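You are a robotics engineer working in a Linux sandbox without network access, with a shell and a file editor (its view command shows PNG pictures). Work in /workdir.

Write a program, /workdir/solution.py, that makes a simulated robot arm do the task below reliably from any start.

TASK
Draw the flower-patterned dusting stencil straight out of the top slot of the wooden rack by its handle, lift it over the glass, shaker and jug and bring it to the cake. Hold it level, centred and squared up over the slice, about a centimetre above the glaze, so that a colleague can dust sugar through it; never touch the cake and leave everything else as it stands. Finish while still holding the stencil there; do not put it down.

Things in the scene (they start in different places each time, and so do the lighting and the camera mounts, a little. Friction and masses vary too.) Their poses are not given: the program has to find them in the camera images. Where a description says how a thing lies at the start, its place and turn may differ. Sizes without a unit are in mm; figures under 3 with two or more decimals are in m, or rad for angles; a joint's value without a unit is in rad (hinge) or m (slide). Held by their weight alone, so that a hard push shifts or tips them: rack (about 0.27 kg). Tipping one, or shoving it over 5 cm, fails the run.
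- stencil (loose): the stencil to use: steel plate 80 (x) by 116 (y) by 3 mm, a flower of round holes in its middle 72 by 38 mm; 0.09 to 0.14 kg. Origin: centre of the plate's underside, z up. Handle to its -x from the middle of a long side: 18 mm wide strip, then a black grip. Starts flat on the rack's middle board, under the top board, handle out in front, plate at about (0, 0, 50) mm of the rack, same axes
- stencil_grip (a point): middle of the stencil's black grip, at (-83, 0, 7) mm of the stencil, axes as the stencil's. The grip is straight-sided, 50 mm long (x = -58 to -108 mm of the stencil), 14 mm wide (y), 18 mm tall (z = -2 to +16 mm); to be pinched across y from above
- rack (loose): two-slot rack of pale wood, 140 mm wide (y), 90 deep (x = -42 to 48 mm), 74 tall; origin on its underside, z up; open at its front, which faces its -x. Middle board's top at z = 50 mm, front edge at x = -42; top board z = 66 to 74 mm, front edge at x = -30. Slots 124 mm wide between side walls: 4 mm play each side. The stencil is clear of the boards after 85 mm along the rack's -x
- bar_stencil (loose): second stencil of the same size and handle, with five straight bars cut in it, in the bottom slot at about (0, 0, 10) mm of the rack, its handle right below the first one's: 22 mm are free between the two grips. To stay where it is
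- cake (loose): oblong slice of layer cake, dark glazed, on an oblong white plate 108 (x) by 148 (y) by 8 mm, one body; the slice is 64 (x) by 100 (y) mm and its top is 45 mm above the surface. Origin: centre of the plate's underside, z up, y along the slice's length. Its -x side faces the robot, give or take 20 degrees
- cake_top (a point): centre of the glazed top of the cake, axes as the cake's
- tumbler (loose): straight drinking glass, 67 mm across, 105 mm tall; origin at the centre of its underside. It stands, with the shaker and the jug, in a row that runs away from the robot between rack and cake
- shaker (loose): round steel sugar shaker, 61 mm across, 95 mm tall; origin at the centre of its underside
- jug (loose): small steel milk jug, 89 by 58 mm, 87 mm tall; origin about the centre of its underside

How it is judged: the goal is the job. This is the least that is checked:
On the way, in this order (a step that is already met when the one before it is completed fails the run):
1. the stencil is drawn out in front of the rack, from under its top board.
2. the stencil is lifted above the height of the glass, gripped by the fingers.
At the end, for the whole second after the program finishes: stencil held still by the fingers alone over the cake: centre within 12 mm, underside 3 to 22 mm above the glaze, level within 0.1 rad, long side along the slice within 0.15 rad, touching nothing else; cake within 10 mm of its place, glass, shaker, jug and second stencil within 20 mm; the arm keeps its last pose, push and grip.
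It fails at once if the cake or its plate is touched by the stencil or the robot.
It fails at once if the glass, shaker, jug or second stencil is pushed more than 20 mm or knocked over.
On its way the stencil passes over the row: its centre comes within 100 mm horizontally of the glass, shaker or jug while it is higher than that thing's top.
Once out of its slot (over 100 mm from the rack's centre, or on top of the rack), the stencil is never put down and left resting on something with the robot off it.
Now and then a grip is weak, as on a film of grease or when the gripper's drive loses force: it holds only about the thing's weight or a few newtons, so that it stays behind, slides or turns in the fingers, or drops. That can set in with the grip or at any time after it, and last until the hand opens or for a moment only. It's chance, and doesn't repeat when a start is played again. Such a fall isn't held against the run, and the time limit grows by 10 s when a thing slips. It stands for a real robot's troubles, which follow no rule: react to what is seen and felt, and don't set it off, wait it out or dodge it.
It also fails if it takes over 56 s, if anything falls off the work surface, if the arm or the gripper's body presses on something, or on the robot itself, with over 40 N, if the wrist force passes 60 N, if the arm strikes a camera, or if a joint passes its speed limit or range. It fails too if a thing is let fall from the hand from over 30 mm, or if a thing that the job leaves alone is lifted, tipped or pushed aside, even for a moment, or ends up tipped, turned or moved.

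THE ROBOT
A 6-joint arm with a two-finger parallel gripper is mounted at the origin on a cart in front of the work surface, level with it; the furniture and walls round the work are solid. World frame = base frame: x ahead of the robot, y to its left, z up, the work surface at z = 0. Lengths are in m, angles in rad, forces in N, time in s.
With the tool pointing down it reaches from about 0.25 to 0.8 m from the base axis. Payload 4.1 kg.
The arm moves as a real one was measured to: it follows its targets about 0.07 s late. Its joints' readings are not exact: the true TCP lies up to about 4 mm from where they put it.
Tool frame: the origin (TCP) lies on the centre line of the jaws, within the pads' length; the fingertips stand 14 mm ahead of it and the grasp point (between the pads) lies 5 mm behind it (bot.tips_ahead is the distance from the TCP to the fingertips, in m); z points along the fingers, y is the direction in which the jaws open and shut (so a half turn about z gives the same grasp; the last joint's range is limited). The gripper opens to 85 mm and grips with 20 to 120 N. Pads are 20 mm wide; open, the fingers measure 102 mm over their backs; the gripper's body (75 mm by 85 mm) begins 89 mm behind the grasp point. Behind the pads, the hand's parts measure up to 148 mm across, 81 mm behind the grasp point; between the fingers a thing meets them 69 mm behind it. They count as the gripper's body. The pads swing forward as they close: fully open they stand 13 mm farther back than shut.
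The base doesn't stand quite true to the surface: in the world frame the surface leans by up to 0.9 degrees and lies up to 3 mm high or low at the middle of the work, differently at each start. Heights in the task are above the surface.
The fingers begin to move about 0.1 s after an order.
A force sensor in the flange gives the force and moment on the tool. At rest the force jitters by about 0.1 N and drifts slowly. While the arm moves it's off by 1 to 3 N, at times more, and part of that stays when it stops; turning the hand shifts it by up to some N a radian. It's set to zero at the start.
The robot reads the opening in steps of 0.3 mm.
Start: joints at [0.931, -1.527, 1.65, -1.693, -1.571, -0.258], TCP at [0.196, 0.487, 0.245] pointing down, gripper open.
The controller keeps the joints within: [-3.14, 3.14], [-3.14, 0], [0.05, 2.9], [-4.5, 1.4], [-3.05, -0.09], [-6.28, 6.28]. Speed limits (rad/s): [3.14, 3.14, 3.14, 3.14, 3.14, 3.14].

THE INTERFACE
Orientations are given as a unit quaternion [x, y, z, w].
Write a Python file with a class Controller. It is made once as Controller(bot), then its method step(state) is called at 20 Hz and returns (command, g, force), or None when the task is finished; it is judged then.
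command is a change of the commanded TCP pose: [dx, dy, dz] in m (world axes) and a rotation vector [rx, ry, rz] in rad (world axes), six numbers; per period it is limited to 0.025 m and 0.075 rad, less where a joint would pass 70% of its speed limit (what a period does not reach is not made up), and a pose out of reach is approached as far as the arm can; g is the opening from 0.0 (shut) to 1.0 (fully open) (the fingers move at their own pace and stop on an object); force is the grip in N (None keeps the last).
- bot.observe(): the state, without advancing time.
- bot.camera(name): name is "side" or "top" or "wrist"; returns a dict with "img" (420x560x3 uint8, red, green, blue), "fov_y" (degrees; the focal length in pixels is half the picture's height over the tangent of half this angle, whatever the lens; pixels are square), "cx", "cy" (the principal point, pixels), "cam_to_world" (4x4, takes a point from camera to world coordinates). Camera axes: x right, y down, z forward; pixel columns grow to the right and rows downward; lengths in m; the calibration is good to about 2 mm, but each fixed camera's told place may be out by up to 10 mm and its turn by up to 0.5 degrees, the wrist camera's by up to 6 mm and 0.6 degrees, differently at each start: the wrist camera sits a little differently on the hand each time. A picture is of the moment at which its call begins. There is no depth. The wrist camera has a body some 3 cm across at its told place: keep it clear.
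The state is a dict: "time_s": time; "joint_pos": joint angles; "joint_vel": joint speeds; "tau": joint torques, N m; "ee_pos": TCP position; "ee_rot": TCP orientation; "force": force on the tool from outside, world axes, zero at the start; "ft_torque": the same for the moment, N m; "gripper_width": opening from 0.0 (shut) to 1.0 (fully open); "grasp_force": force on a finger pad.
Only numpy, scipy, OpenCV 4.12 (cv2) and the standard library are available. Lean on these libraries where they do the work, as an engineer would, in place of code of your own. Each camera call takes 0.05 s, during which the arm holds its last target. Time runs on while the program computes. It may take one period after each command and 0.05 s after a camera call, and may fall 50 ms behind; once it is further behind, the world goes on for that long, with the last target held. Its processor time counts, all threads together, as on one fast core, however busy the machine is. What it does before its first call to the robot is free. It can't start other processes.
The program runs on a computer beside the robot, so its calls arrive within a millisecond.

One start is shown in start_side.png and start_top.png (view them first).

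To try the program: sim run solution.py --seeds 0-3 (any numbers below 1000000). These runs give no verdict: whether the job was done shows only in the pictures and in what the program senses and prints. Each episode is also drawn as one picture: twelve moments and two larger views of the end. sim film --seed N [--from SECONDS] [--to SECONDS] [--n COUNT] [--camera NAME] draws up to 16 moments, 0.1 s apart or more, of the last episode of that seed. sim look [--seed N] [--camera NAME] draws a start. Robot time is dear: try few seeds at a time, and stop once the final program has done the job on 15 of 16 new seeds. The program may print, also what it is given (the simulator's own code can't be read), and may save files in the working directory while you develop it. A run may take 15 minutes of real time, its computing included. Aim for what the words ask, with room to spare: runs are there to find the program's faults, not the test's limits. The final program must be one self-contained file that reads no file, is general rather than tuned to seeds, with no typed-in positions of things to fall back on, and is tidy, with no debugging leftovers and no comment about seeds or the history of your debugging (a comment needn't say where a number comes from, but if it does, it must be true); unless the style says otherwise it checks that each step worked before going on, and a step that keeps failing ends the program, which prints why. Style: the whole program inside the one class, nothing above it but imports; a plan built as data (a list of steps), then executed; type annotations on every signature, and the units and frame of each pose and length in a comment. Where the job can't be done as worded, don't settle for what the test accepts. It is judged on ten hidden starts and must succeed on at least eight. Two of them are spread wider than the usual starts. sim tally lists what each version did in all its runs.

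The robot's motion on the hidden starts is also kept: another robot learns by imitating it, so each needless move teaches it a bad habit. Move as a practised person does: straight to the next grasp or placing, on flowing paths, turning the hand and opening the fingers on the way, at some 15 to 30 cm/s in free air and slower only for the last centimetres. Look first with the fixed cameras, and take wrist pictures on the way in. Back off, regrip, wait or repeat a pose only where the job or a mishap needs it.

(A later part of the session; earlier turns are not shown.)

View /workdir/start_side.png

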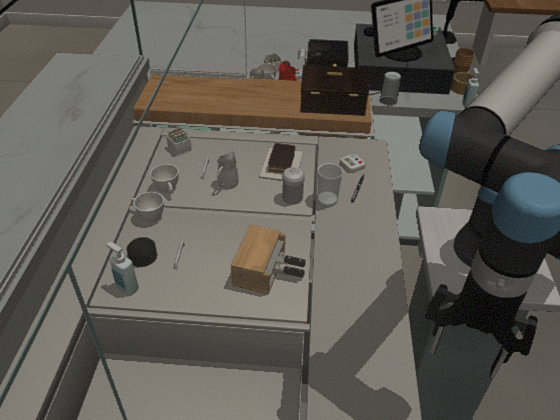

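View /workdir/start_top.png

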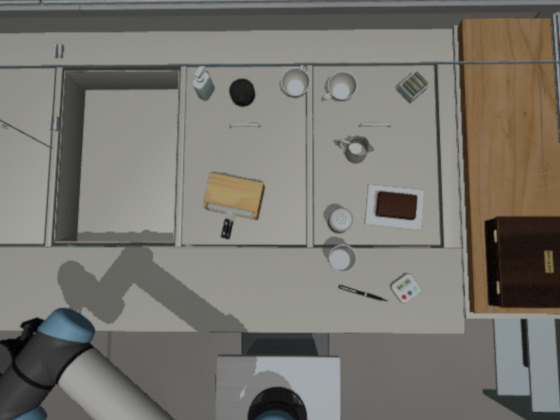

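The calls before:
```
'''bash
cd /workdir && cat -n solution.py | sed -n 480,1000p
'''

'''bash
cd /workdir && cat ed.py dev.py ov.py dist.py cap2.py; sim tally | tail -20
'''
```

```text
   480	        return -self._transform(np.linalg.inv(self.rack), self._plate())[0]
   481	
   482	    def _within_rack(self, grip: np.ndarray, drawn: float = SLOT_CLEAR) -> bool:
   483	        """Whether a stencil's grip frame (world) is in line with its slot, drawn less than so many m."""
   484	        x, y, z = self._transform(np.linalg.inv(self.rack) @ grip, self.PLATE)
   485	        return -drawn < x < 0.02 and abs(y) < 0.02 and 0.035 < z < 0.07
   486	
   487	    def _at_home(self, grip: np.ndarray) -> bool:
   488	        """Whether a stencil with this grip frame (world) lies flat on the middle board."""
   489	        return self._within_rack(grip, 0.035) and abs(self._coordinates(grip)[4]) < 0.05
   490	
   491	    def _in_slot(self, drawn: float, raised: float) -> np.ndarray:
   492	        """The grip frame (world) of a stencil drawn out and raised off its board by so many m."""
   493	        return self.rack @ self._pose(*([-drawn, 0, self.SLOT_HEIGHT + raised] - self.PLATE))
   494	
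   495	    def _over_cake(self, gap: float) -> np.ndarray:
   496	        """The grip frame (world) of a stencil squared up a gap (m) above the glaze."""
   497	        return self.cake @ self._pose(*([0, 0, self.CAKE_HEIGHT + gap] - self.PLATE))
   498	
   499	    def _hand_for(self, grip: np.ndarray) -> np.ndarray:
   500	        """The hand pose that puts the held stencil's grip frame at a pose; both world frame."""
   501	        return grip @ np.linalg.inv(self.held)
   502	
   503	    def _grasp_pose(self) -> np.ndarray:
   504	        """The upright hand pose (world) with the pads round the lying stencil's grip."""
   505	        x, y, z, yaw, _, _ = self._coordinates(self.stencil)
   506	        above = -self.PAD_CENTRE if self._at_home(self.stencil) else self.bot.tips_ahead - self.TIP_BITE
   507	        return self._pose(x, y, z + above, yaw)
   508	
   509	    def _choose_bow(self, goal: np.ndarray) -> np.ndarray:
   510	        """The bow (m, world) of the shortest carry that passes over the row and shows the cake."""
   511	        offsets = np.arange(-0.18, 0.181, 0.015)
   512	        bows = np.array(list(itertools.product(offsets, offsets)))
   513	        s = np.linspace(0, 1, 40)[:, None]
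   514	        hands = self._poses(self.aim + s * (self._coordinates(goal) - self.aim))
   515	        swings = 4 * s * (1 - s) * bows[:, None]
   516	        paths = self._transform(hands @ self.held, self.PLATE)[:, :2] + swings  # m, world x and y
   517	        legs = np.linalg.norm(np.diff(paths, axis=1), axis=2)
   518	        cost = legs.sum(axis=1) + 0.3 * np.linalg.norm(bows, axis=1)
   519	        farthest = (hands[:, 0, 3] + swings[..., 0]).max(axis=1)  # m, the TCP's world x
   520	        cost += 100 * np.maximum(farthest - self.FORWARD_LIMIT, 0)
   521	        if not self.row_crossed:
   522	            nearest = np.linalg.norm(paths[:, :, None] - self.row, axis=3).min(axis=(1, 2))
   523	            cost += 20 * np.maximum(nearest - 0.045, 0)
   524	        if not self.cake_seen:
   525	            ahead, aside = np.einsum("bsi,sij->jbs", self.cake[:2, 3] - paths, hands[:, :2, :2])
   526	            beyond = np.maximum(np.abs(ahead + 0.03) - 0.035, 0)  # m, out of the picture's frame
   527	            miss = np.hypot(beyond, np.abs(aside) - self.CAKE_VIEW)
   528	            cost += 10 * np.maximum(miss.min(axis=1) - 0.008, 0)
   529	        return np.r_[bows[cost.argmin()], 0.0]
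   530	
   531	    def _free_spot(self) -> np.ndarray:
   532	        """The grip frame (world) of the stencil lying on the nearest patch with room round it."""
   533	        cell = 0.005  # m
   534	        x, y = self._cells(self.clutter.shape, cell)
   535	        taken = (np.hypot(x, y) > self.REACH[1]) | (x < self.AREA[0] + 0.03)
   536	        discs = [(self.cake[:2, 3], 0.10), (self.rack[:2, 3], 0.09), *((p, 0.06) for p in self.row),
   537	                 (self._in_slot(0.0, 0.0)[:2, 3], 0.035)]
   538	        for (cx, cy), radius in discs:
   539	            taken |= np.hypot(x - cx, y - cy) < radius
   540	        footprint = self._rectangle(cell, 0.0, (-0.045, 0.145, 0.075), 0.15)  # m, grip frame
   541	        crowding = cv2.filter2D(100.0 * taken + self.clutter, -1, footprint / footprint.sum())
   542	        awkward = (np.hypot(x, y) < self.REACH[0]) | (x > self.FORWARD_LIMIT - 0.06)
   543	        cost = 5 * crowding + np.hypot(x - self.aim[0], y - self.aim[1]) + 100 * awkward
   544	        best = np.unravel_index(cost.argmin(), cost.shape)
   545	        return self._pose(x[best], y[best], self.rack[2, 3] - self.PLATE[2])
   546	
   547	    # ------------------------------------------------------------------ motion
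   548	
   549	    def _move(self, hand: np.ndarray, speed: float, rise: float = 0.35, fall: float = 0.45,
   550	              bow: Sequence[float] = (0.0, 0.0, 0.0)) -> None:
   551	        """Starts a stroke to a hand pose (world) at a speed in m/s, bowed by a world vector (m)."""
   552	        goal = self._coordinates(hand)
   553	        delta, bow = goal - self.aim, np.r_[bow, 0, 0, 0]
   554	        s = np.linspace(0.15, 0.85, 8)[:, None]
   555	        length = np.linalg.norm((delta + 4 * (1 - 2 * s) * bow)[:, :3], axis=1).max()
   556	        cruise = max(length / speed, np.abs(delta[3:]).sum() / 1.0)  # turns at up to 1 rad/s
   557	        duration = max(cruise + (rise + fall) / 2, rise + fall)
   558	        self.strokes.append(self.Stroke(self.clock, duration, rise, fall, delta, bow))
   559	        self.aim = goal
   560	
   561	    def _target(self, time: float) -> np.ndarray:
   562	        """The hand's world coordinates at a time of the motion clock."""
   563	        def ramp(t: float, span: float) -> float:
   564	            return (t - span / np.pi * np.sin(np.pi * t / span)) / 2 if t < span else t - span / 2
   565	
   566	        target = self.aim.copy()
   567	        for start, duration, rise, fall, delta, bow in self.strokes:
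   568	            t, whole = np.clip(time - start, 0, duration), duration - (rise + fall) / 2
   569	            s = ramp(t, rise) / whole if t < duration - fall else 1 - ramp(duration - t, fall) / whole
   570	            target += 4 * s * (1 - s) * bow - (1 - s) * delta
   571	        return target
   572	
   573	    def _brake(self) -> None:
   574	        """Replaces all strokes by a short stop."""
   575	        span, here = 0.15, self._target(self.clock)  # s; world coordinates
   576	        delta = (here - self._target(self.clock - 0.01)) / 0.01 * span / 2
   577	        self.strokes = [self.Stroke(self.clock, span, 0.0, span, delta, np.zeros(6))]
   578	        self.aim = here + delta
   579	
   580	    def _time_left(self) -> float:
   581	        return max((s.start + s.duration for s in self.strokes), default=0.0) - self.clock
   582	
   583	    def _finish(self, early: float = 0.0, watch: bool = False) -> Iterator[None]:
   584	        """Runs until so many s before the strokes end."""
   585	        while self._time_left() > early + 1e-6:
   586	            if watch:
   587	                yield from self._watch()
   588	            else:
   589	                yield
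   590	
   591	    def _descend(self, remedy: str, early: float = 0.12) -> Iterator[None]:
   592	        """Runs a descent until so many s before its end, and recoils if it meets something."""
   593	        free = self.state["force"][2]
   594	        while self._time_left() > early:
   595	            yield
   596	            if self.state["force"][2] - free > self.BUMP_FORCE:
   597	                self.strokes, self.aim = [], self._coordinates(self._pose(z=0.003) @ self._hand())
   598	                raise self.Setback(remedy, "the hand met something on the way down")
   599	
   600	    def _open(self, gap: float) -> Iterator[None]:
   601	        """Opens the jaws to a gap, m."""
   602	        self.gap = gap
   603	        deadline = self.clock + 0.8
   604	        while self.state["gripper_width"] * self.JAW_SPAN < 0.8 * gap and self.clock < deadline:
   605	            yield
   606	
   607	    # ------------------------------------------------------------------ overhead search
   608	
   609	    def _find_rack_and_cake(self, top: View) -> None:
   610	        """Finds the rack's top board by its wood colour and the slice by its dark brown glaze."""
   611	        cell = 0.004  # m
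   612	        red, _, blue = self._plan_view(top, self.RACK_HEIGHT, cell).transpose(2, 0, 1)
   613	        warmth = (red - blue) / (red + blue + 10)
   614	        wood = np.clip((warmth - np.median(warmth) - 0.03) / 0.08, 0, 1) * (red > 0.6 * np.median(red))
   615	        racks = self._find_rectangles(wood, cell, (-0.030, 0.048, 0.070), 60, 1)
   616	        red, green, _ = self._plan_view(top, self.CAKE_HEIGHT, cell).transpose(2, 0, 1)
   617	        redness = (red - green) / (red + green + 10)
   618	        glaze = (np.clip((0.85 - green / np.median(green)) / 0.25, 0, 1)
   619	                 * np.clip((redness - np.median(redness)) / 0.04, 0, 1))
   620	        cakes = self._find_rectangles(glaze, cell, (-0.032, 0.032, 0.050), 60, 1)
   621	        if not racks or not cakes:
   622	            raise self.Setback("survey", f"the overhead camera shows no {'cake' if racks else 'rack'}")
   623	        self.rack, self.cake = racks[0], cakes[0]
   624	
   625	    def _find_rectangles(self, mask: np.ndarray, cell: float, size: tuple[float, float, float],
   626	                         degrees: int, count: int) -> list[np.ndarray]:
   627	        """World poses of the rectangles that a map of AREA fills most and surrounds least."""
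   628	        larger = np.add(size, [-4 * cell, 4 * cell, 4 * cell])
   629	        extent = np.hypot(larger[1], larger[2])
   630	        yaws = np.radians(np.arange(-degrees, degrees + 1, 5))
   631	        scores = []
   632	        for yaw in yaws:
   633	            inside = self._rectangle(cell, yaw, size, extent)
   634	            around = self._rectangle(cell, yaw, larger, extent) - inside
   635	            kernel = inside / inside.sum() - around / around.sum()
   636	            scores.append(cv2.filter2D(mask.astype(np.float32), -1, kernel))
   637	        x, y = self._cells(mask.shape, cell)
   638	        return [self._pose(x[at], y[at], yaw=yaws[np.argmax([score[at] for score in scores])])
   639	                for at in self._peaks(np.max(scores, axis=0), 0.4, 0.03 / cell, count)]
   640	
   641	    @staticmethod
   642	    def _peaks(scores: np.ndarray, least: float, spacing: float, count: int) -> list[tuple[int, int]]:
   643	        """Row and column of a map's highest peaks, some cells apart."""
   644	        scores, peaks = scores.astype(np.float32), []
   645	        while len(peaks) < count and scores.max() > least:
   646	            column, row = cv2.minMaxLoc(scores)[3]
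   647	            cv2.circle(scores, (column, row), round(spacing), 0.0, -1)
   648	            peaks.append((row, column))
   649	        return peaks
   650	
   651	    def _find_row(self, top: View) -> None:
   652	        """Finds glass, shaker and jug as the roundest things between the rack and the cake."""
   653	        cell = 0.0025  # m
   654	        shade = np.log(self._plan_view(top, 0.095, cell).mean(axis=2) + 10)
   655	        slope = (cv2.Sobel(shade, -1, 0, 1) + 1j * cv2.Sobel(shade, -1, 1, 0)) / 8
   656	        direction = slope ** 2 / (np.abs(slope) ** 2 + 0.012 ** 2)  # alike for rise and fall
   657	        u, v = np.mgrid[-15:16, -15:16] * cell
   658	        ring = (np.hypot(u, v) > 0.018) & (np.hypot(u, v) < 0.037)
   659	        radial = ring * np.exp(2j * np.arctan2(v, u)) / ring.sum()
   660	        roundness = (cv2.filter2D(direction.real.copy(), -1, radial.real.copy())
   661	                     + cv2.filter2D(direction.imag.copy(), -1, radial.imag.copy()))
   662	        x, y = self._cells(shade.shape, cell)
   663	        low, high = sorted((self.rack[1, 3], self.cake[1, 3]))
   664	        roundness *= (y > low) & (y < high) & (np.hypot(x, y) < self.REACH[1])
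   665	        # Unlike a shadow, a thing has a spot that is brighter than its surroundings.
   666	        spot = cv2.getStructuringElement(cv2.MORPH_ELLIPSE, (13, 13))
   667	        roundness *= cv2.dilate(shade, spot) > cv2.blur(shade, (61, 61))
   668	        for pose in (self.rack, self.cake, self._in_slot(0.0, 0.0)):
   669	            roundness *= np.hypot(x - pose[0, 3], y - pose[1, 3]) > 0.07
   670	        row = [(x[at], y[at]) for at in self._peaks(roundness, 0.33, 0.07 / cell, 3)]
   671	        if not row:
   672	            raise self.Setback("survey", "the overhead camera does not show the row")
   673	        self.row = np.array(row)
   674	        surface = self._plan_view(top, 0.0, 0.005).astype(np.uint8)
   675	        self.clutter = cv2.absdiff(surface, cv2.medianBlur(surface, 21)).max(axis=2) > 25
   676	
   677	    def _plan_view(self, view: View, height: float, cell: float) -> np.ndarray:
   678	        """A picture laid on AREA at a world z (m); rows run along x, columns along y."""
   679	        x, y, x_size, y_size = self.AREA
   680	        to_pixels = view.projection @ [[0, cell, x], [cell, 0, y], [0, 0, height], [0, 0, 1]]
   681	        return cv2.warpPerspective(view.image, to_pixels, (int(y_size / cell), int(x_size / cell)),
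   682	                                   flags=cv2.INTER_LINEAR | cv2.WARP_INVERSE_MAP)
   683	
   684	    def _cells(self, shape: tuple[int, int], cell: float) -> tuple[np.ndarray, np.ndarray]:
   685	        """World x and y (m) of each cell of a map of AREA."""
   686	        rows, columns = np.indices(shape)
   687	        return self.AREA[0] + rows * cell, self.AREA[1] + columns * cell
   688	
   689	    @staticmethod
   690	    def _rectangle(cell: float, yaw: float, size: Sequence[float], extent: float) -> np.ndarray:
   691	        """A filter kernel reaching out to extent (m) that holds a turned rectangle.
   692	
   693	        size is the rectangle's least x, greatest x and half y, m."""
   694	        back, front, half = size
   695	        cells = int(extent / cell) + 1
   696	        x, y = np.mgrid[-cells:cells + 1, -cells:cells + 1] * cell
   697	        u, v = np.cos(yaw) * x + np.sin(yaw) * y, np.cos(yaw) * y - np.sin(yaw) * x
   698	        depth = np.minimum(np.minimum(u - back, front - u), half - np.abs(v))
   699	        return np.clip(depth / cell + 0.5, 0, 1).astype(np.float32)
   700	
   701	    # ------------------------------------------------------------------ wrist measurements
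   702	
   703	    def _calibrate_wrist(self) -> None:
   704	        """Corrects the wrist camera's told mount so that the open pads show where they are."""
   705	        hand = self._hand()
   706	        view = self._view(self.bot.camera("wrist"))
   707	        shifts = np.arange(-0.009, 0.0091, 0.001)
   708	        start = self._search(view, self.pad_edges, hand @ self._grid(shifts, shifts, shifts[5::4]), 2)
< truncated lines 230-303 >
...(view, upright, self.lying_edges)
   783	            start = self._search(view, edges[::2], upright @ leans, 3)
   784	            fit = self._refine(view, edges, start, start, [0.005, 0.005, 0.01, 0.1, 0.1, 0.1], (5, 3, 2))
   785	            if fit.merit > best.merit and np.linalg.norm(fit.pose[:3, 3] - other_grip) > 0.012:
   786	                best = fit
   787	        if best.merit < 30:
   788	            return False
   789	        self.stencil = best.pose
   790	        if best.pose[2, 2] > np.cos(0.1):  # nearly level, so it lies flat
   791	            plate = self._transform(best.pose, self.PLATE)
   792	            self.stencil = self._pose(*plate, self._coordinates(best.pose)[3]) @ self._pose(*-self.PLATE)
   793	        return True
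   794	
   795	    def _locate_cake(self, view: View) -> None:
   796	        """Measures the cake from what shows of the slice and its plate beside the stencil."""
   797	        glaze = self.cake @ self._pose(z=self.CAKE_HEIGHT)
   798	        stencil = view.hand @ self.held @ self._pose(*self.PLATE)
   799	        dish = self._not_behind(view, self.cake, self.dish_edges, glaze, (0.039, 0.057))
   800	        edges = np.vstack([self.slice_edges, dish])
   801	        edges = self._not_behind(view, self.cake, edges, stencil, np.add(self.PLATE_HALF, 0.005))
   802	        shifts = np.arange(-0.027, 0.0271, 0.003)
   803	        poses = self.cake @ self._grid(shifts, shifts, [0], [-0.05, 0, 0.05])
   804	        start = self._search(view, edges[::2], poses, 2.5)
   805	        fit = self._refine(view, edges, start, self.cake, [0.01, 0.01, 0.005, 0.05, 0.002, 0.002])
   806	        if fit.points >= 40 and fit.share > 0.55:
   807	            self.cake, self.cake_seen = fit.pose, True
   808	
   809	    def _glaze_shows(self, view: View) -> bool:
   810	        """Whether the holes of the held stencil look darker than the steel beside them."""
   811	        steel = self._brightness(view, self.holes + [0.007, 0, 0])
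   812	        return np.median(self._brightness(view, self.holes)) < 0.85 * steel.max()
   813	
   814	    def _rivets_show(self, view: View) -> bool:
   815	        """Whether the rivets, which only the top of the grip has, stand out from it."""
   816	        beside = self._brightness(view, self.rivets + [0.006, 0, 0])
   817	        return (self._brightness(view, self.rivets) - beside).max() > 8
   818	
   819	    def _brightness(self, view: View, points: np.ndarray) -> np.ndarray:
   820	        """A picture's green values at points (m, grip frame) of the held stencil."""
   821	        return self._sample(view, self._project(view, view.hand @ self.held, points)[None])[0, :, 1]
   822	
   823	    # ------------------------------------------------------------------ edge models
   824	
   825	    def _build_models(self) -> None:
   826	        """Each model has a row for each edge point: place (m), tangent, outward normal, RGB weights
   827	        and the kind of edge. Sizes here are in mm and are those of the outlines as pictured."""
   828	        self.pad_edges = np.vstack([  # hand frame, jaws fully open
   829	            self._line(a, b, outward, self.DARK, 10)
   830	            for y in (-43.3, 43.3)
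   831	            for a, b, outward in (((-8.7, y, -1), (6.7, y, -1), (0, 0, -1)),
   832	                                  ((-10.7, y, 2), (-10.7, y, 29), (-1, 0, 0)),
   833	                                  ((10.7, y, 5), (10.7, y, 29), (1, 0, 0)))])
   834	        self.rack_edges = self._outline(-29.6, 47.6, 69.5, 74, self.WOOD, 16, self.RIM)  # rack frame
   835	        self.slice_edges = np.vstack([  # cake frame
   836	            self._outline(-32, 32, 51, 39.5, self.DARK, 16, self.RIM),
   837	            self._outline(-30.1, 30.1, 48.3, 8, self.DARK, 16, self.FOOT)])
   838	        self.dish_edges = self._outline(-53, 53, 73.5, 7, self.ANY, 16, self.ALWAYS)  # cake frame
   839	
   840	        # Stencil frame at first, then moved to the grip frame
   841	        holes = sorted({(sx * x, sy * y, r) for x, y, r in self.HOLES for sx in (-1, 1) for sy in (-1, 1)})
   842	        grip = np.vstack([
   843	            *(self._line((-104, y, 12), (-62, y, 12), (0, np.sign(y), 0), self.DARK, 10) for y in (-7, 7)),
   844	            self._line((-108, -3, 14), (-108, 3, 14), (-1, 0, 0), self.DARK, 3)])
   845	        rivets = np.vstack([self._circle(centre, 2.9, self.BRIGHT) for centre in self.RIVETS])
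   846	        self.slot_edges = np.vstack([
   847	            grip, rivets,
   848	            *(self._line((-39, 58 * s, 3), (-36, 58 * s, 3), (0, s, 0), self.STEEL, 3) for s in (-1, 1))])
   849	        plate = self._outline(-40, 40, 58, 3, self.ANY, 16, self.ALWAYS)
   850	        self.stencil_edges = np.vstack([
   851	            rivets, plate[(plate[:, 0] > -0.0399) | (np.abs(plate[:, 1]) > 0.012)],
   852	            self._line((-58, -3, 14), (-58, 3, 14), (1, 0, 0), self.DARK, 4),
   853	            *(self._circle((x, y, 2), r, self.ANY) for x, y, r in holes)])
   854	        self.slot_edges[:, :3] += self.PLATE
   855	        self.stencil_edges[:, :3] += self.PLATE
   856	        self.lying_edges = np.vstack([self.stencil_edges, self.slot_edges[:len(grip)]])
   857	        self.holes = np.array(holes) * [0.001, 0.001, 0] + self.PLATE  # m, grip frame
   858	        self.rivets = np.array(self.RIVETS) / 1000 + self.PLATE        # m, grip frame
   859	
   860	    @staticmethod
   861	    def _line(a: Sequence[float], b: Sequence[float], outward: Sequence[float], tone: Sequence[float],
   862	              count: int, kind: int = ALWAYS) -> np.ndarray:
   863	        """Edge points from a to b (mm, model frame)."""
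   864	        tangent = np.subtract(b, a) / np.linalg.norm(np.subtract(b, a))
   865	        return np.c_[np.linspace(a, b, count) / 1000, np.tile([*tangent, *outward, *tone, kind], (count, 1))]
   866	
   867	    def _outline(self, back: float, front: float, half: float, z: float, tone: Sequence[float],
   868	                 count: int, kind: int) -> np.ndarray:
   869	        """Edge points round a level rectangle (mm, model frame), leaving out its corners."""
   870	        return np.vstack([
   871	            *(self._line((x, 5 - half, z), (x, half - 5, z), (s, 0, 0), tone, count, kind)
   872	              for x, s in ((back, -1), (front, 1))),
   873	            *(self._line((back + 5, s * half, z), (front - 5, s * half, z), (0, s, 0), tone, count, kind)
   874	              for s in (-1, 1))])
   875	
   876	    def _circle(self, centre: Sequence[float], radius: float, tone: Sequence[float]) -> np.ndarray:
   877	        """Edge points round a level circle (mm, model frame)."""
   878	        angles = np.linspace(0, 2 * np.pi, 8, endpoint=False)
   879	        outward = np.c_[np.cos(angles), np.sin(angles), np.zeros(8)]
   880	        return np.c_[(centre + radius * outward) / 1000, np.cross([0, 0, 1], outward), outward,
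   881	                     np.tile([*tone, self.ALWAYS], (8, 1))]
   882	
   883	    # ------------------------------------------------------------------ fitting models to pictures
   884	
   885	    def _view(self, picture: dict, camera: Optional[np.ndarray] = None) -> View:
   886	        """Prepares a picture; camera is a better pose (world) than the one told."""
   887	        camera = np.array(picture["cam_to_world"]) if camera is None else camera
   888	        focal = picture["img"].shape[0] / 2 / np.tan(np.radians(picture["fov_y"]) / 2)
   889	        lens = np.array([[focal, 0, picture["cx"]], [0, focal, picture["cy"]], [0, 0, 1]])
   890	        image = cv2.GaussianBlur(picture["img"].astype(np.float32), (0, 0), 0.8)
   891	        return self.View(image, camera, lens @ np.linalg.inv(camera)[:3], self._hand())
   892	
   893	    def _look(self) -> View:
   894	        """Takes a wrist picture."""
   895	        self.state = self.bot.observe()
   896	        view = self._view(self.bot.camera("wrist"), self._hand() @ self.mount)
   897	        self.state = self.bot.observe()
   898	        self.jolted_until = self.state["time_s"] + 0.12
   899	        self.moments.clear()
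   900	        return view
   901	
   902	    @staticmethod
   903	    def _project(view: View, poses: np.ndarray, points: np.ndarray) -> np.ndarray:
   904	        """Pixels of model points (m) for one world pose of the model or a stack of them."""
   905	        matrices = view.projection @ poses
   906	        rays = points @ np.swapaxes(matrices[..., :3], -1, -2) + matrices[..., None, :, 3]
   907	        return rays[..., :2] / np.maximum(rays[..., 2:], 1e-3)
   908	
   909	    def _project_edges(self, view: View, poses: np.ndarray,
   910	                       edges: np.ndarray) -> tuple[np.ndarray, np.ndarray]:
   911	        """Pixels of edge points, and their outward unit normals in the picture."""
   912	        pixels = self._project(view, poses, edges[:, :3])
   913	        along, out = (self._project(view, poses, edges[:, :3] + 0.001 * direction) - pixels
   914	                      for direction in (edges[:, 3:6], edges[:, 6:9]))
   915	        normals = along[..., ::-1] * [1, -1] / (np.linalg.norm(along, axis=-1, keepdims=True) + 1e-9)
   916	        return pixels, normals * np.where((normals * out).sum(axis=-1, keepdims=True) < 0, -1, 1)
   917	
   918	    @staticmethod
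   919	    def _sample(view: View, pixels: np.ndarray) -> np.ndarray:
   920	        return cv2.remap(view.image, pixels.astype(np.float32), None, cv2.INTER_LINEAR,
   921	                         borderMode=cv2.BORDER_REPLICATE)
   922	
   923	    @staticmethod
   924	    def _contrast(difference: np.ndarray, tones: np.ndarray) -> np.ndarray:
   925	        """The strength of edges from their inside's RGB less their outside's."""
   926	        signed = (difference * tones).sum(axis=-1)
   927	        return np.where(tones.any(axis=-1), signed, np.abs(difference).max(axis=-1))
   928	
   929	    def _in_sight(self, view: View, pose: np.ndarray, edges: np.ndarray) -> np.ndarray:
   930	        """The edge points that are in the picture and on the model's silhouette."""
   931	        pixels = self._project(view, pose, edges[:, :3])
   932	        to_eye = (np.linalg.inv(pose) @ view.camera)[:3, 3] - edges[:, :3]
   933	        facing = (to_eye * edges[:, 6:9]).sum(axis=1) / np.linalg.norm(to_eye, axis=1)
   934	        framed = ((pixels > 4) & (pixels < np.array(view.image.shape[1::-1]) - 5)).all(axis=1)
   935	        return edges[framed & (edges[:, 12] * (facing - 0.03) <= 0)]
   936	
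   937	    def _not_behind(self, view: View, pose: np.ndarray, edges: np.ndarray, cover: np.ndarray,
   938	                    half: Sequence[float]) -> np.ndarray:
   939	        """The edge points not hidden by a rectangle with a world pose and half sizes (m)."""
   940	        eye = (np.linalg.inv(cover) @ view.camera)[:3, 3]
   941	        rays = self._transform(np.linalg.inv(cover) @ pose, edges[:, :3]) - eye
   942	        crossings = eye[:2] - rays[:, :2] * eye[2] / rays[:, 2:]
   943	        return edges[(np.abs(crossings) > half).any(axis=1)]
   944	
   945	    def _search(self, view: View, edges: np.ndarray, poses: np.ndarray, slack: float) -> np.ndarray:
   946	        """The world pose that puts a model's points within slack (pixels) of the most edge."""
   947	        pixels, normals = self._project_edges(view, poses, edges)
   948	        inside, outside = (self._sample(view, pixels + k * normals) for k in (-slack, slack))
   949	        return poses[np.clip(self._contrast(inside - outside, edges[:, 9:12]), 0, 30).sum(axis=1).argmax()]
   950	
   951	    def _match(self, view: View, pose: np.ndarray, edges: np.ndarray,
   952	               reach: int) -> tuple[np.ndarray, np.ndarray, np.ndarray]:
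   953	        """Model points with an edge within reach (pixels), that edge's pixels, and its normals."""
   954	        pixels, normals = self._project_edges(view, pose, edges)
   955	        offsets = np.arange(-reach - 1, reach + 1.1, 0.5)
   956	        colours = self._sample(view, pixels[:, None] + offsets[:, None] * normals[:, None])
   957	        strength = self._contrast(colours[:, :-4] - colours[:, 4:], edges[:, None, 9:12])
   958	        peak = strength[:, 1:-1].argmax(axis=1) + 1
   959	        before, top, after = (strength[np.arange(len(edges)), peak + k] for k in (-1, 0, 1))
   960	        found = (top > 5) & (top >= before) & (top >= after)
   961	        offset = offsets[peak + 2] + 0.25 * (before - after) / np.minimum(before - 2 * top + after, -1e-6)
   962	        return edges[found, :3], (pixels + offset[:, None] * normals)[found], normals[found]
   963	
   964	    def _refine(self, view: View, edges: np.ndarray, start: np.ndarray, prior: np.ndarray,
   965	                doubt: Sequence[float], reaches: Sequence[int] = (6, 3, 2)) -> Fit:
   966	        """Fits a model's world pose to a picture's edges by reweighted least squares.
   967	
   968	        doubt is the spread of the pose about the prior, as coordinates in the model's frame.
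   969	        The edges are matched anew for each of the reaches (pixels)."""
   970	        x = self._coordinates(np.linalg.inv(prior) @ start) / doubt
   971	        nudges = np.vstack([np.zeros(6), 1e-3 * np.eye(6)])
   972	        for reach in reaches:
   973	            pose = prior @ self._poses(x * doubt)[0]
   974	            shown = self._in_sight(view, pose, edges)
   975	            if not len(shown):
   976	                return self.Fit(pose, 0, 0.0)
   977	            points, pixels, normals = self._match(view, pose, shown, reach)
   978	            for _ in range(3):
   979	                poses = prior @ self._poses((x + nudges) * doubt)
   980	                errors = ((self._project(view, poses, points) - pixels) * normals).sum(axis=-1)
   981	                jacobian = (errors[1:] - errors[0]) / 1e-3
   982	                weighted = jacobian / (1 + (4 * errors[0] / reach) ** 2)
   983	                x = x - np.linalg.solve(weighted @ jacobian.T + np.eye(6), weighted @ errors[0] + x)
   984	        inliers = int((np.abs(errors[0]) < 1).sum())
   985	        return self.Fit(prior @ self._poses(x * doubt)[0], inliers, inliers / len(shown))
   986	
   987	    # ------------------------------------------------------------------ poses
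   988	
   989	    @staticmethod
   990	    def _poses(coordinates: Sequence) -> np.ndarray:
   991	        coordinates = np.atleast_2d(coordinates).astype(float)
   992	        poses = np.tile(np.eye(4), (len(coordinates), 1, 1))
   993	        poses[:, :3, :3] = Rotation.from_euler("ZYX", coordinates[:, 3:]).as_matrix()
   994	        poses[:, :3, 3] = coordinates[:, :3]
   995	        return poses
   996	
   997	    def _pose(self, x: float = 0.0, y: float = 0.0, z: float = 0.0, yaw: float = 0.0,
   998	              pitch: float = 0.0, roll: float = 0.0) -> np.ndarray:
   999	        return self._poses([x, y, z, yaw, pitch, roll])[0]
  1000
```

```text
import re
s=open('solution.py').read()
def rep(a,b):
    global s
    assert s.count(a)==1,(s.count(a),a); s=s.replace(a,b)
def meth(name,new):
    global s
    m=re.search(r'(    @staticmethod\n)?    def %s\(.*?\n(?=\n    (def |@|# ---))'%name,s,re.S); assert m,name
    s=s[:m.start()]+(new.strip('\n')+'\n' if new else '')+s[m.end()+(0 if new else 1):]
def save(): open('solution.py','w').write(s)
import pickle,time,os
exec(open('/workdir/solution.py').read())
Base=Controller
np.set_printoptions(suppress=True,precision=1,linewidth=200)
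INJECT=None
class Rec:
    def __init__(s,bot): s.b=bot; s.tips_ahead=bot.tips_ahead; s.pics=[]
    def observe(s): return s.b.observe()
    def camera(s,n):
        o=s.b.observe(); c=s.b.camera(n); s.pics.append((n,o,c)); return c
def vec(T): return Base._coordinates(T)*[1e3,1e3,1e3,57.3,57.3,57.3]
class Controller(Base):
    def __init__(s,bot):
        s.log=[];s.ev=[];super().__init__(Rec(bot))
    def _refine(s,sights,*a,**k):
        f=super()._refine(sights,*a,**k); s.last=f; return f
    def _confirm_hold(s):
        h=s.held.copy(); dm=np.mean(s.moments)-s.usual_moment if s.moments and s.usual_moment is not None else 9
        try: return super()._confirm_hold()
        finally:
            print(f"t={s.state['time_s']:.2f} pic{len(s.bot.pics)-1} hold",vec(np.linalg.inv(s.lv.hand)@s.last.pose)[[0,2,4]],s.last.points,round(s.last.share,2),'d',(s._transform(s.last.pose,s.PLATE)-s._transform(s.lv.hand@h,s.PLATE))*1e3,'dM %.3f'%dm)
    def _look(s):
        s.lv=super()._look(); return s.lv
    def _locate_in_hand(s,v):
        s.ev.append(('inhand',len(s.bot.pics)-1,s.held.copy()));t=time.process_time();super()._locate_in_hand(v); print(f"t={s.state['time_s']:.2f} pic{len(s.bot.pics)-1} inhand",vec(s.held),np.round(s._fit_held(v,v.hand@s.held)[1:],2).tolist(),round(time.process_time()-t,2))
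    def _locate_cake(s,v):
        c=s.cake.copy();s.ev.append(('cake',len(s.bot.pics)-1,c,s.held.copy())); r=super()._locate_cake(v); print('cake',vec(s.last.pose),'d',(vec(s.last.pose)-vec(c))[:4],s.last[1],round(s.last[2],2)); return r
    def _locate_fallen(s,v):
        t=time.process_time();r=super()._locate_fallen(v); print(f"t={s.state['time_s']:.2f} pic{len(s.bot.pics)-1} fallen",r,vec(s.stencil),s._refine(v,s.lying_edges,s.stencil,s.stencil,[1e-4]*6,(2,)).points,round(time.process_time()-t,2)); return r
    def _choose_bow(s,g):
        b=super()._choose_bow(g); print('rack',vec(s.rack)[:4],'row',len(s.row),'bow',b*1e3); return b
    def inject(s,out): return out
    def step(s,st):
        out=super().step(st); s.log.append((st,s.commanded.copy(),np.mean(s.moments) if s.moments else 0,s.usual_moment or 0))
        if out is None or (st['time_s']>50 and not hasattr(s,'saved')) or (len(s.log)%40==0 and s.failed()):
            k=int(abs(s.bot.pics[1][2]['cam_to_world'][0,3])*1e5)
            if st['time_s']>50: s.saved=1
            ev=[tuple([tuple(v) for v in x] if isinstance(x,list) else x for x in e) for e in s.ev]
            pickle.dump(dict(log=s.log,pics=s.bot.pics,ev=ev,mount=s.mount,rack=s.rack,cake=s.cake,held=s.held,row=s.row),open(f'/workdir/d/r{k}.pk','wb'))
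            if out is None: print('file',k)
        return out and s.inject(out)
    def failed(s): return any(e[0]=='inhand' for e in s.ev) or s.state['time_s']>15
import pickle,sys
exec(open('solution.py').read())
np.set_printoptions(suppress=True,precision=1,linewidth=200)
class B:
    tips_ahead=.014
    def __init__(s,d): s.d=d
    def observe(s): return s.d['pics'][0][1]
def load(k):
    d=pickle.load(open(f'd/r{k}.pk','rb')); c=Controller(B(d))
    for a in('mount','rack','cake','held','row'): setattr(c,a,d[a])
    return d,c
def vw(d,c,i):
    n,o,p=d['pics'][i]; c.state=o; return c._view(p,c._hand()@c.mount)
def draw(c,v,T,m,im=None,col=(255,0,0)):
    if im is None: im=np.ascontiguousarray(v.image.astype('u1'))
    for p in c._project(v,T,m[:,:3]): cv2.circle(im,tuple(np.clip(np.round(p),-9999,9999).astype(int).tolist()),1,col,-1)
    return im
def vec(T): return Controller._coordinates(T)*[1e3,1e3,1e3,57.3,57.3,57.3]
def tile(ims,n,f='z.png'):
    ims=ims+[ims[0]*0]*(-len(ims)%n); cv2.imwrite(f,np.vstack([np.hstack(ims[i:i+n]) for i in range(0,len(ims),n)])[...,::-1])
if __name__=='__main__':
  ims=[]
  for k in sys.argv[1:]:
    d,c=load(k)
    for e in d['ev']:
        if e[0]=='cake':
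            v=vw(d,c,e[1]);T=c._pose(z=-.002)@c.cake
            m=c._in_sight(v,T,c._not_behind(v,T,c.cake_edges,v.hand@c.held@c._pose(*c.PLATE),np.add(c.PLATE_HALF,.005)))
            ims.append(draw(c,v,v.hand@c.held,c.stencil_edges,draw(c,v,T,m),(0,255,0)));print(k,vec(np.linalg.inv(v.hand)@T)-[83,0,0,0,0,0])
  tile(ims,4 if len(ims)>6 else 2)
from ov import *
import glob
out=[]
for f in sorted(glob.glob('d/s*.pkl')+glob.glob('d/r*.pk')):
    d=pickle.load(open(f,'rb'))
    if 'pics' not in d: d={'pics':[(0,d['state'],d['wrist']),(0,0,d['top'])]}
    c=Controller(B(d));v=c._view(d['pics'][1][2]);c._find_rack_and_cake(v);c._find_row(v)
    P=np.c_[c.row,np.zeros(len(c.row))]
    r=c._transform(np.linalg.inv(c.rack),P)[:,:2]*1e3;k=c._transform(np.linalg.inv(c.cake),P)[:,:2]*1e3
    dr=np.hypot(np.maximum(-150-r[:,0],0)+np.maximum(r[:,0]-40,0),abs(r[:,1])-58)-32; dk=np.hypot(k[:,0]+83,k[:,1])
    out.append((dr.min(),f,r[dr.argmin()],dk.min(),k[dk.argmin()]))
print(len(out))
for o in sorted(out,key=lambda o:o[0])[:12]: print('lane %.0f'%o[0],o[1],o[2])
for o in sorted(out,key=lambda o:o[3])[:8]: print('hand at cake %.0f'%o[3],o[1],o[4])
import pickle
class Controller:
    def __init__(s,bot):
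        d={n:bot.camera(n) for n in("top","wrist")}; d['state']=bot.observe()
        k=int(abs(d['top']['cam_to_world'][0,3])*1e6); pickle.dump(d,open(f'/workdir/d/s{k}.pkl','wb')); print(k)
    def step(s,st): return None
versions 1-3: 20 runs
version 4, cap.py: 12 runs, on seeds 12-23; peak wrist force 0 N, highest fall 0 mm, largest shift of a thing to be left alone 0 mm
version 5, proto.py: 8 runs, on seeds 0-7; peak wrist force 7 N, highest fall 0 mm, largest shift of a thing to be left alone 0 mm
version 6, dev.py: 4 runs, on seeds 0-3; peak wrist force 6 N, highest fall 0 mm, largest shift of a thing to be left alone 0 mm
version 7, dev.py: 4 runs, on seeds 8-11; peak wrist force 4 N, highest fall 0 mm, largest shift of a thing to be left alone 0 mm
version 8, inj.py: 4 runs, on seeds 0-3; peak wrist force 8 N, highest fall 47 mm, largest shift of a thing to be left alone 9 mm
version 9, inj.py: 8 runs, on seeds 0-7; peak wrist force 49 N, highest fall 104 mm, largest shift of a thing to be left alone 13 mm
version 10, inj.py: 8 runs, on seeds 0-7; peak wrist force 8 N, highest fall 70 mm, largest shift of a thing to be left alone 13 mm
version 11, probe.py: 12 runs, on seeds 24-35; peak wrist force 4 N, highest fall 0 mm, largest shift of a thing to be left alone 0 mm
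version 12, inj.py: 5 runs, on seeds 0-3,6; peak wrist force 7 N, highest fall 2 mm, largest shift of a thing to be left alone 0 mm
version 13, probe.py: 8 runs, on seeds 40-47; peak wrist force 6 N, highest fall 0 mm, largest shift of a thing to be left alone 20 mm
version 14, solution.py as it stands: 16 runs, on seeds 100-115; peak wrist force 4 N, highest fall 0 mm, largest shift of a thing to be left alone 14 mm
version 15, cap2.py: 28 runs, on seeds 12-23,100-115; peak wrist force 0 N, highest fall 0 mm, largest shift of a thing to be left alone 0 mm
```

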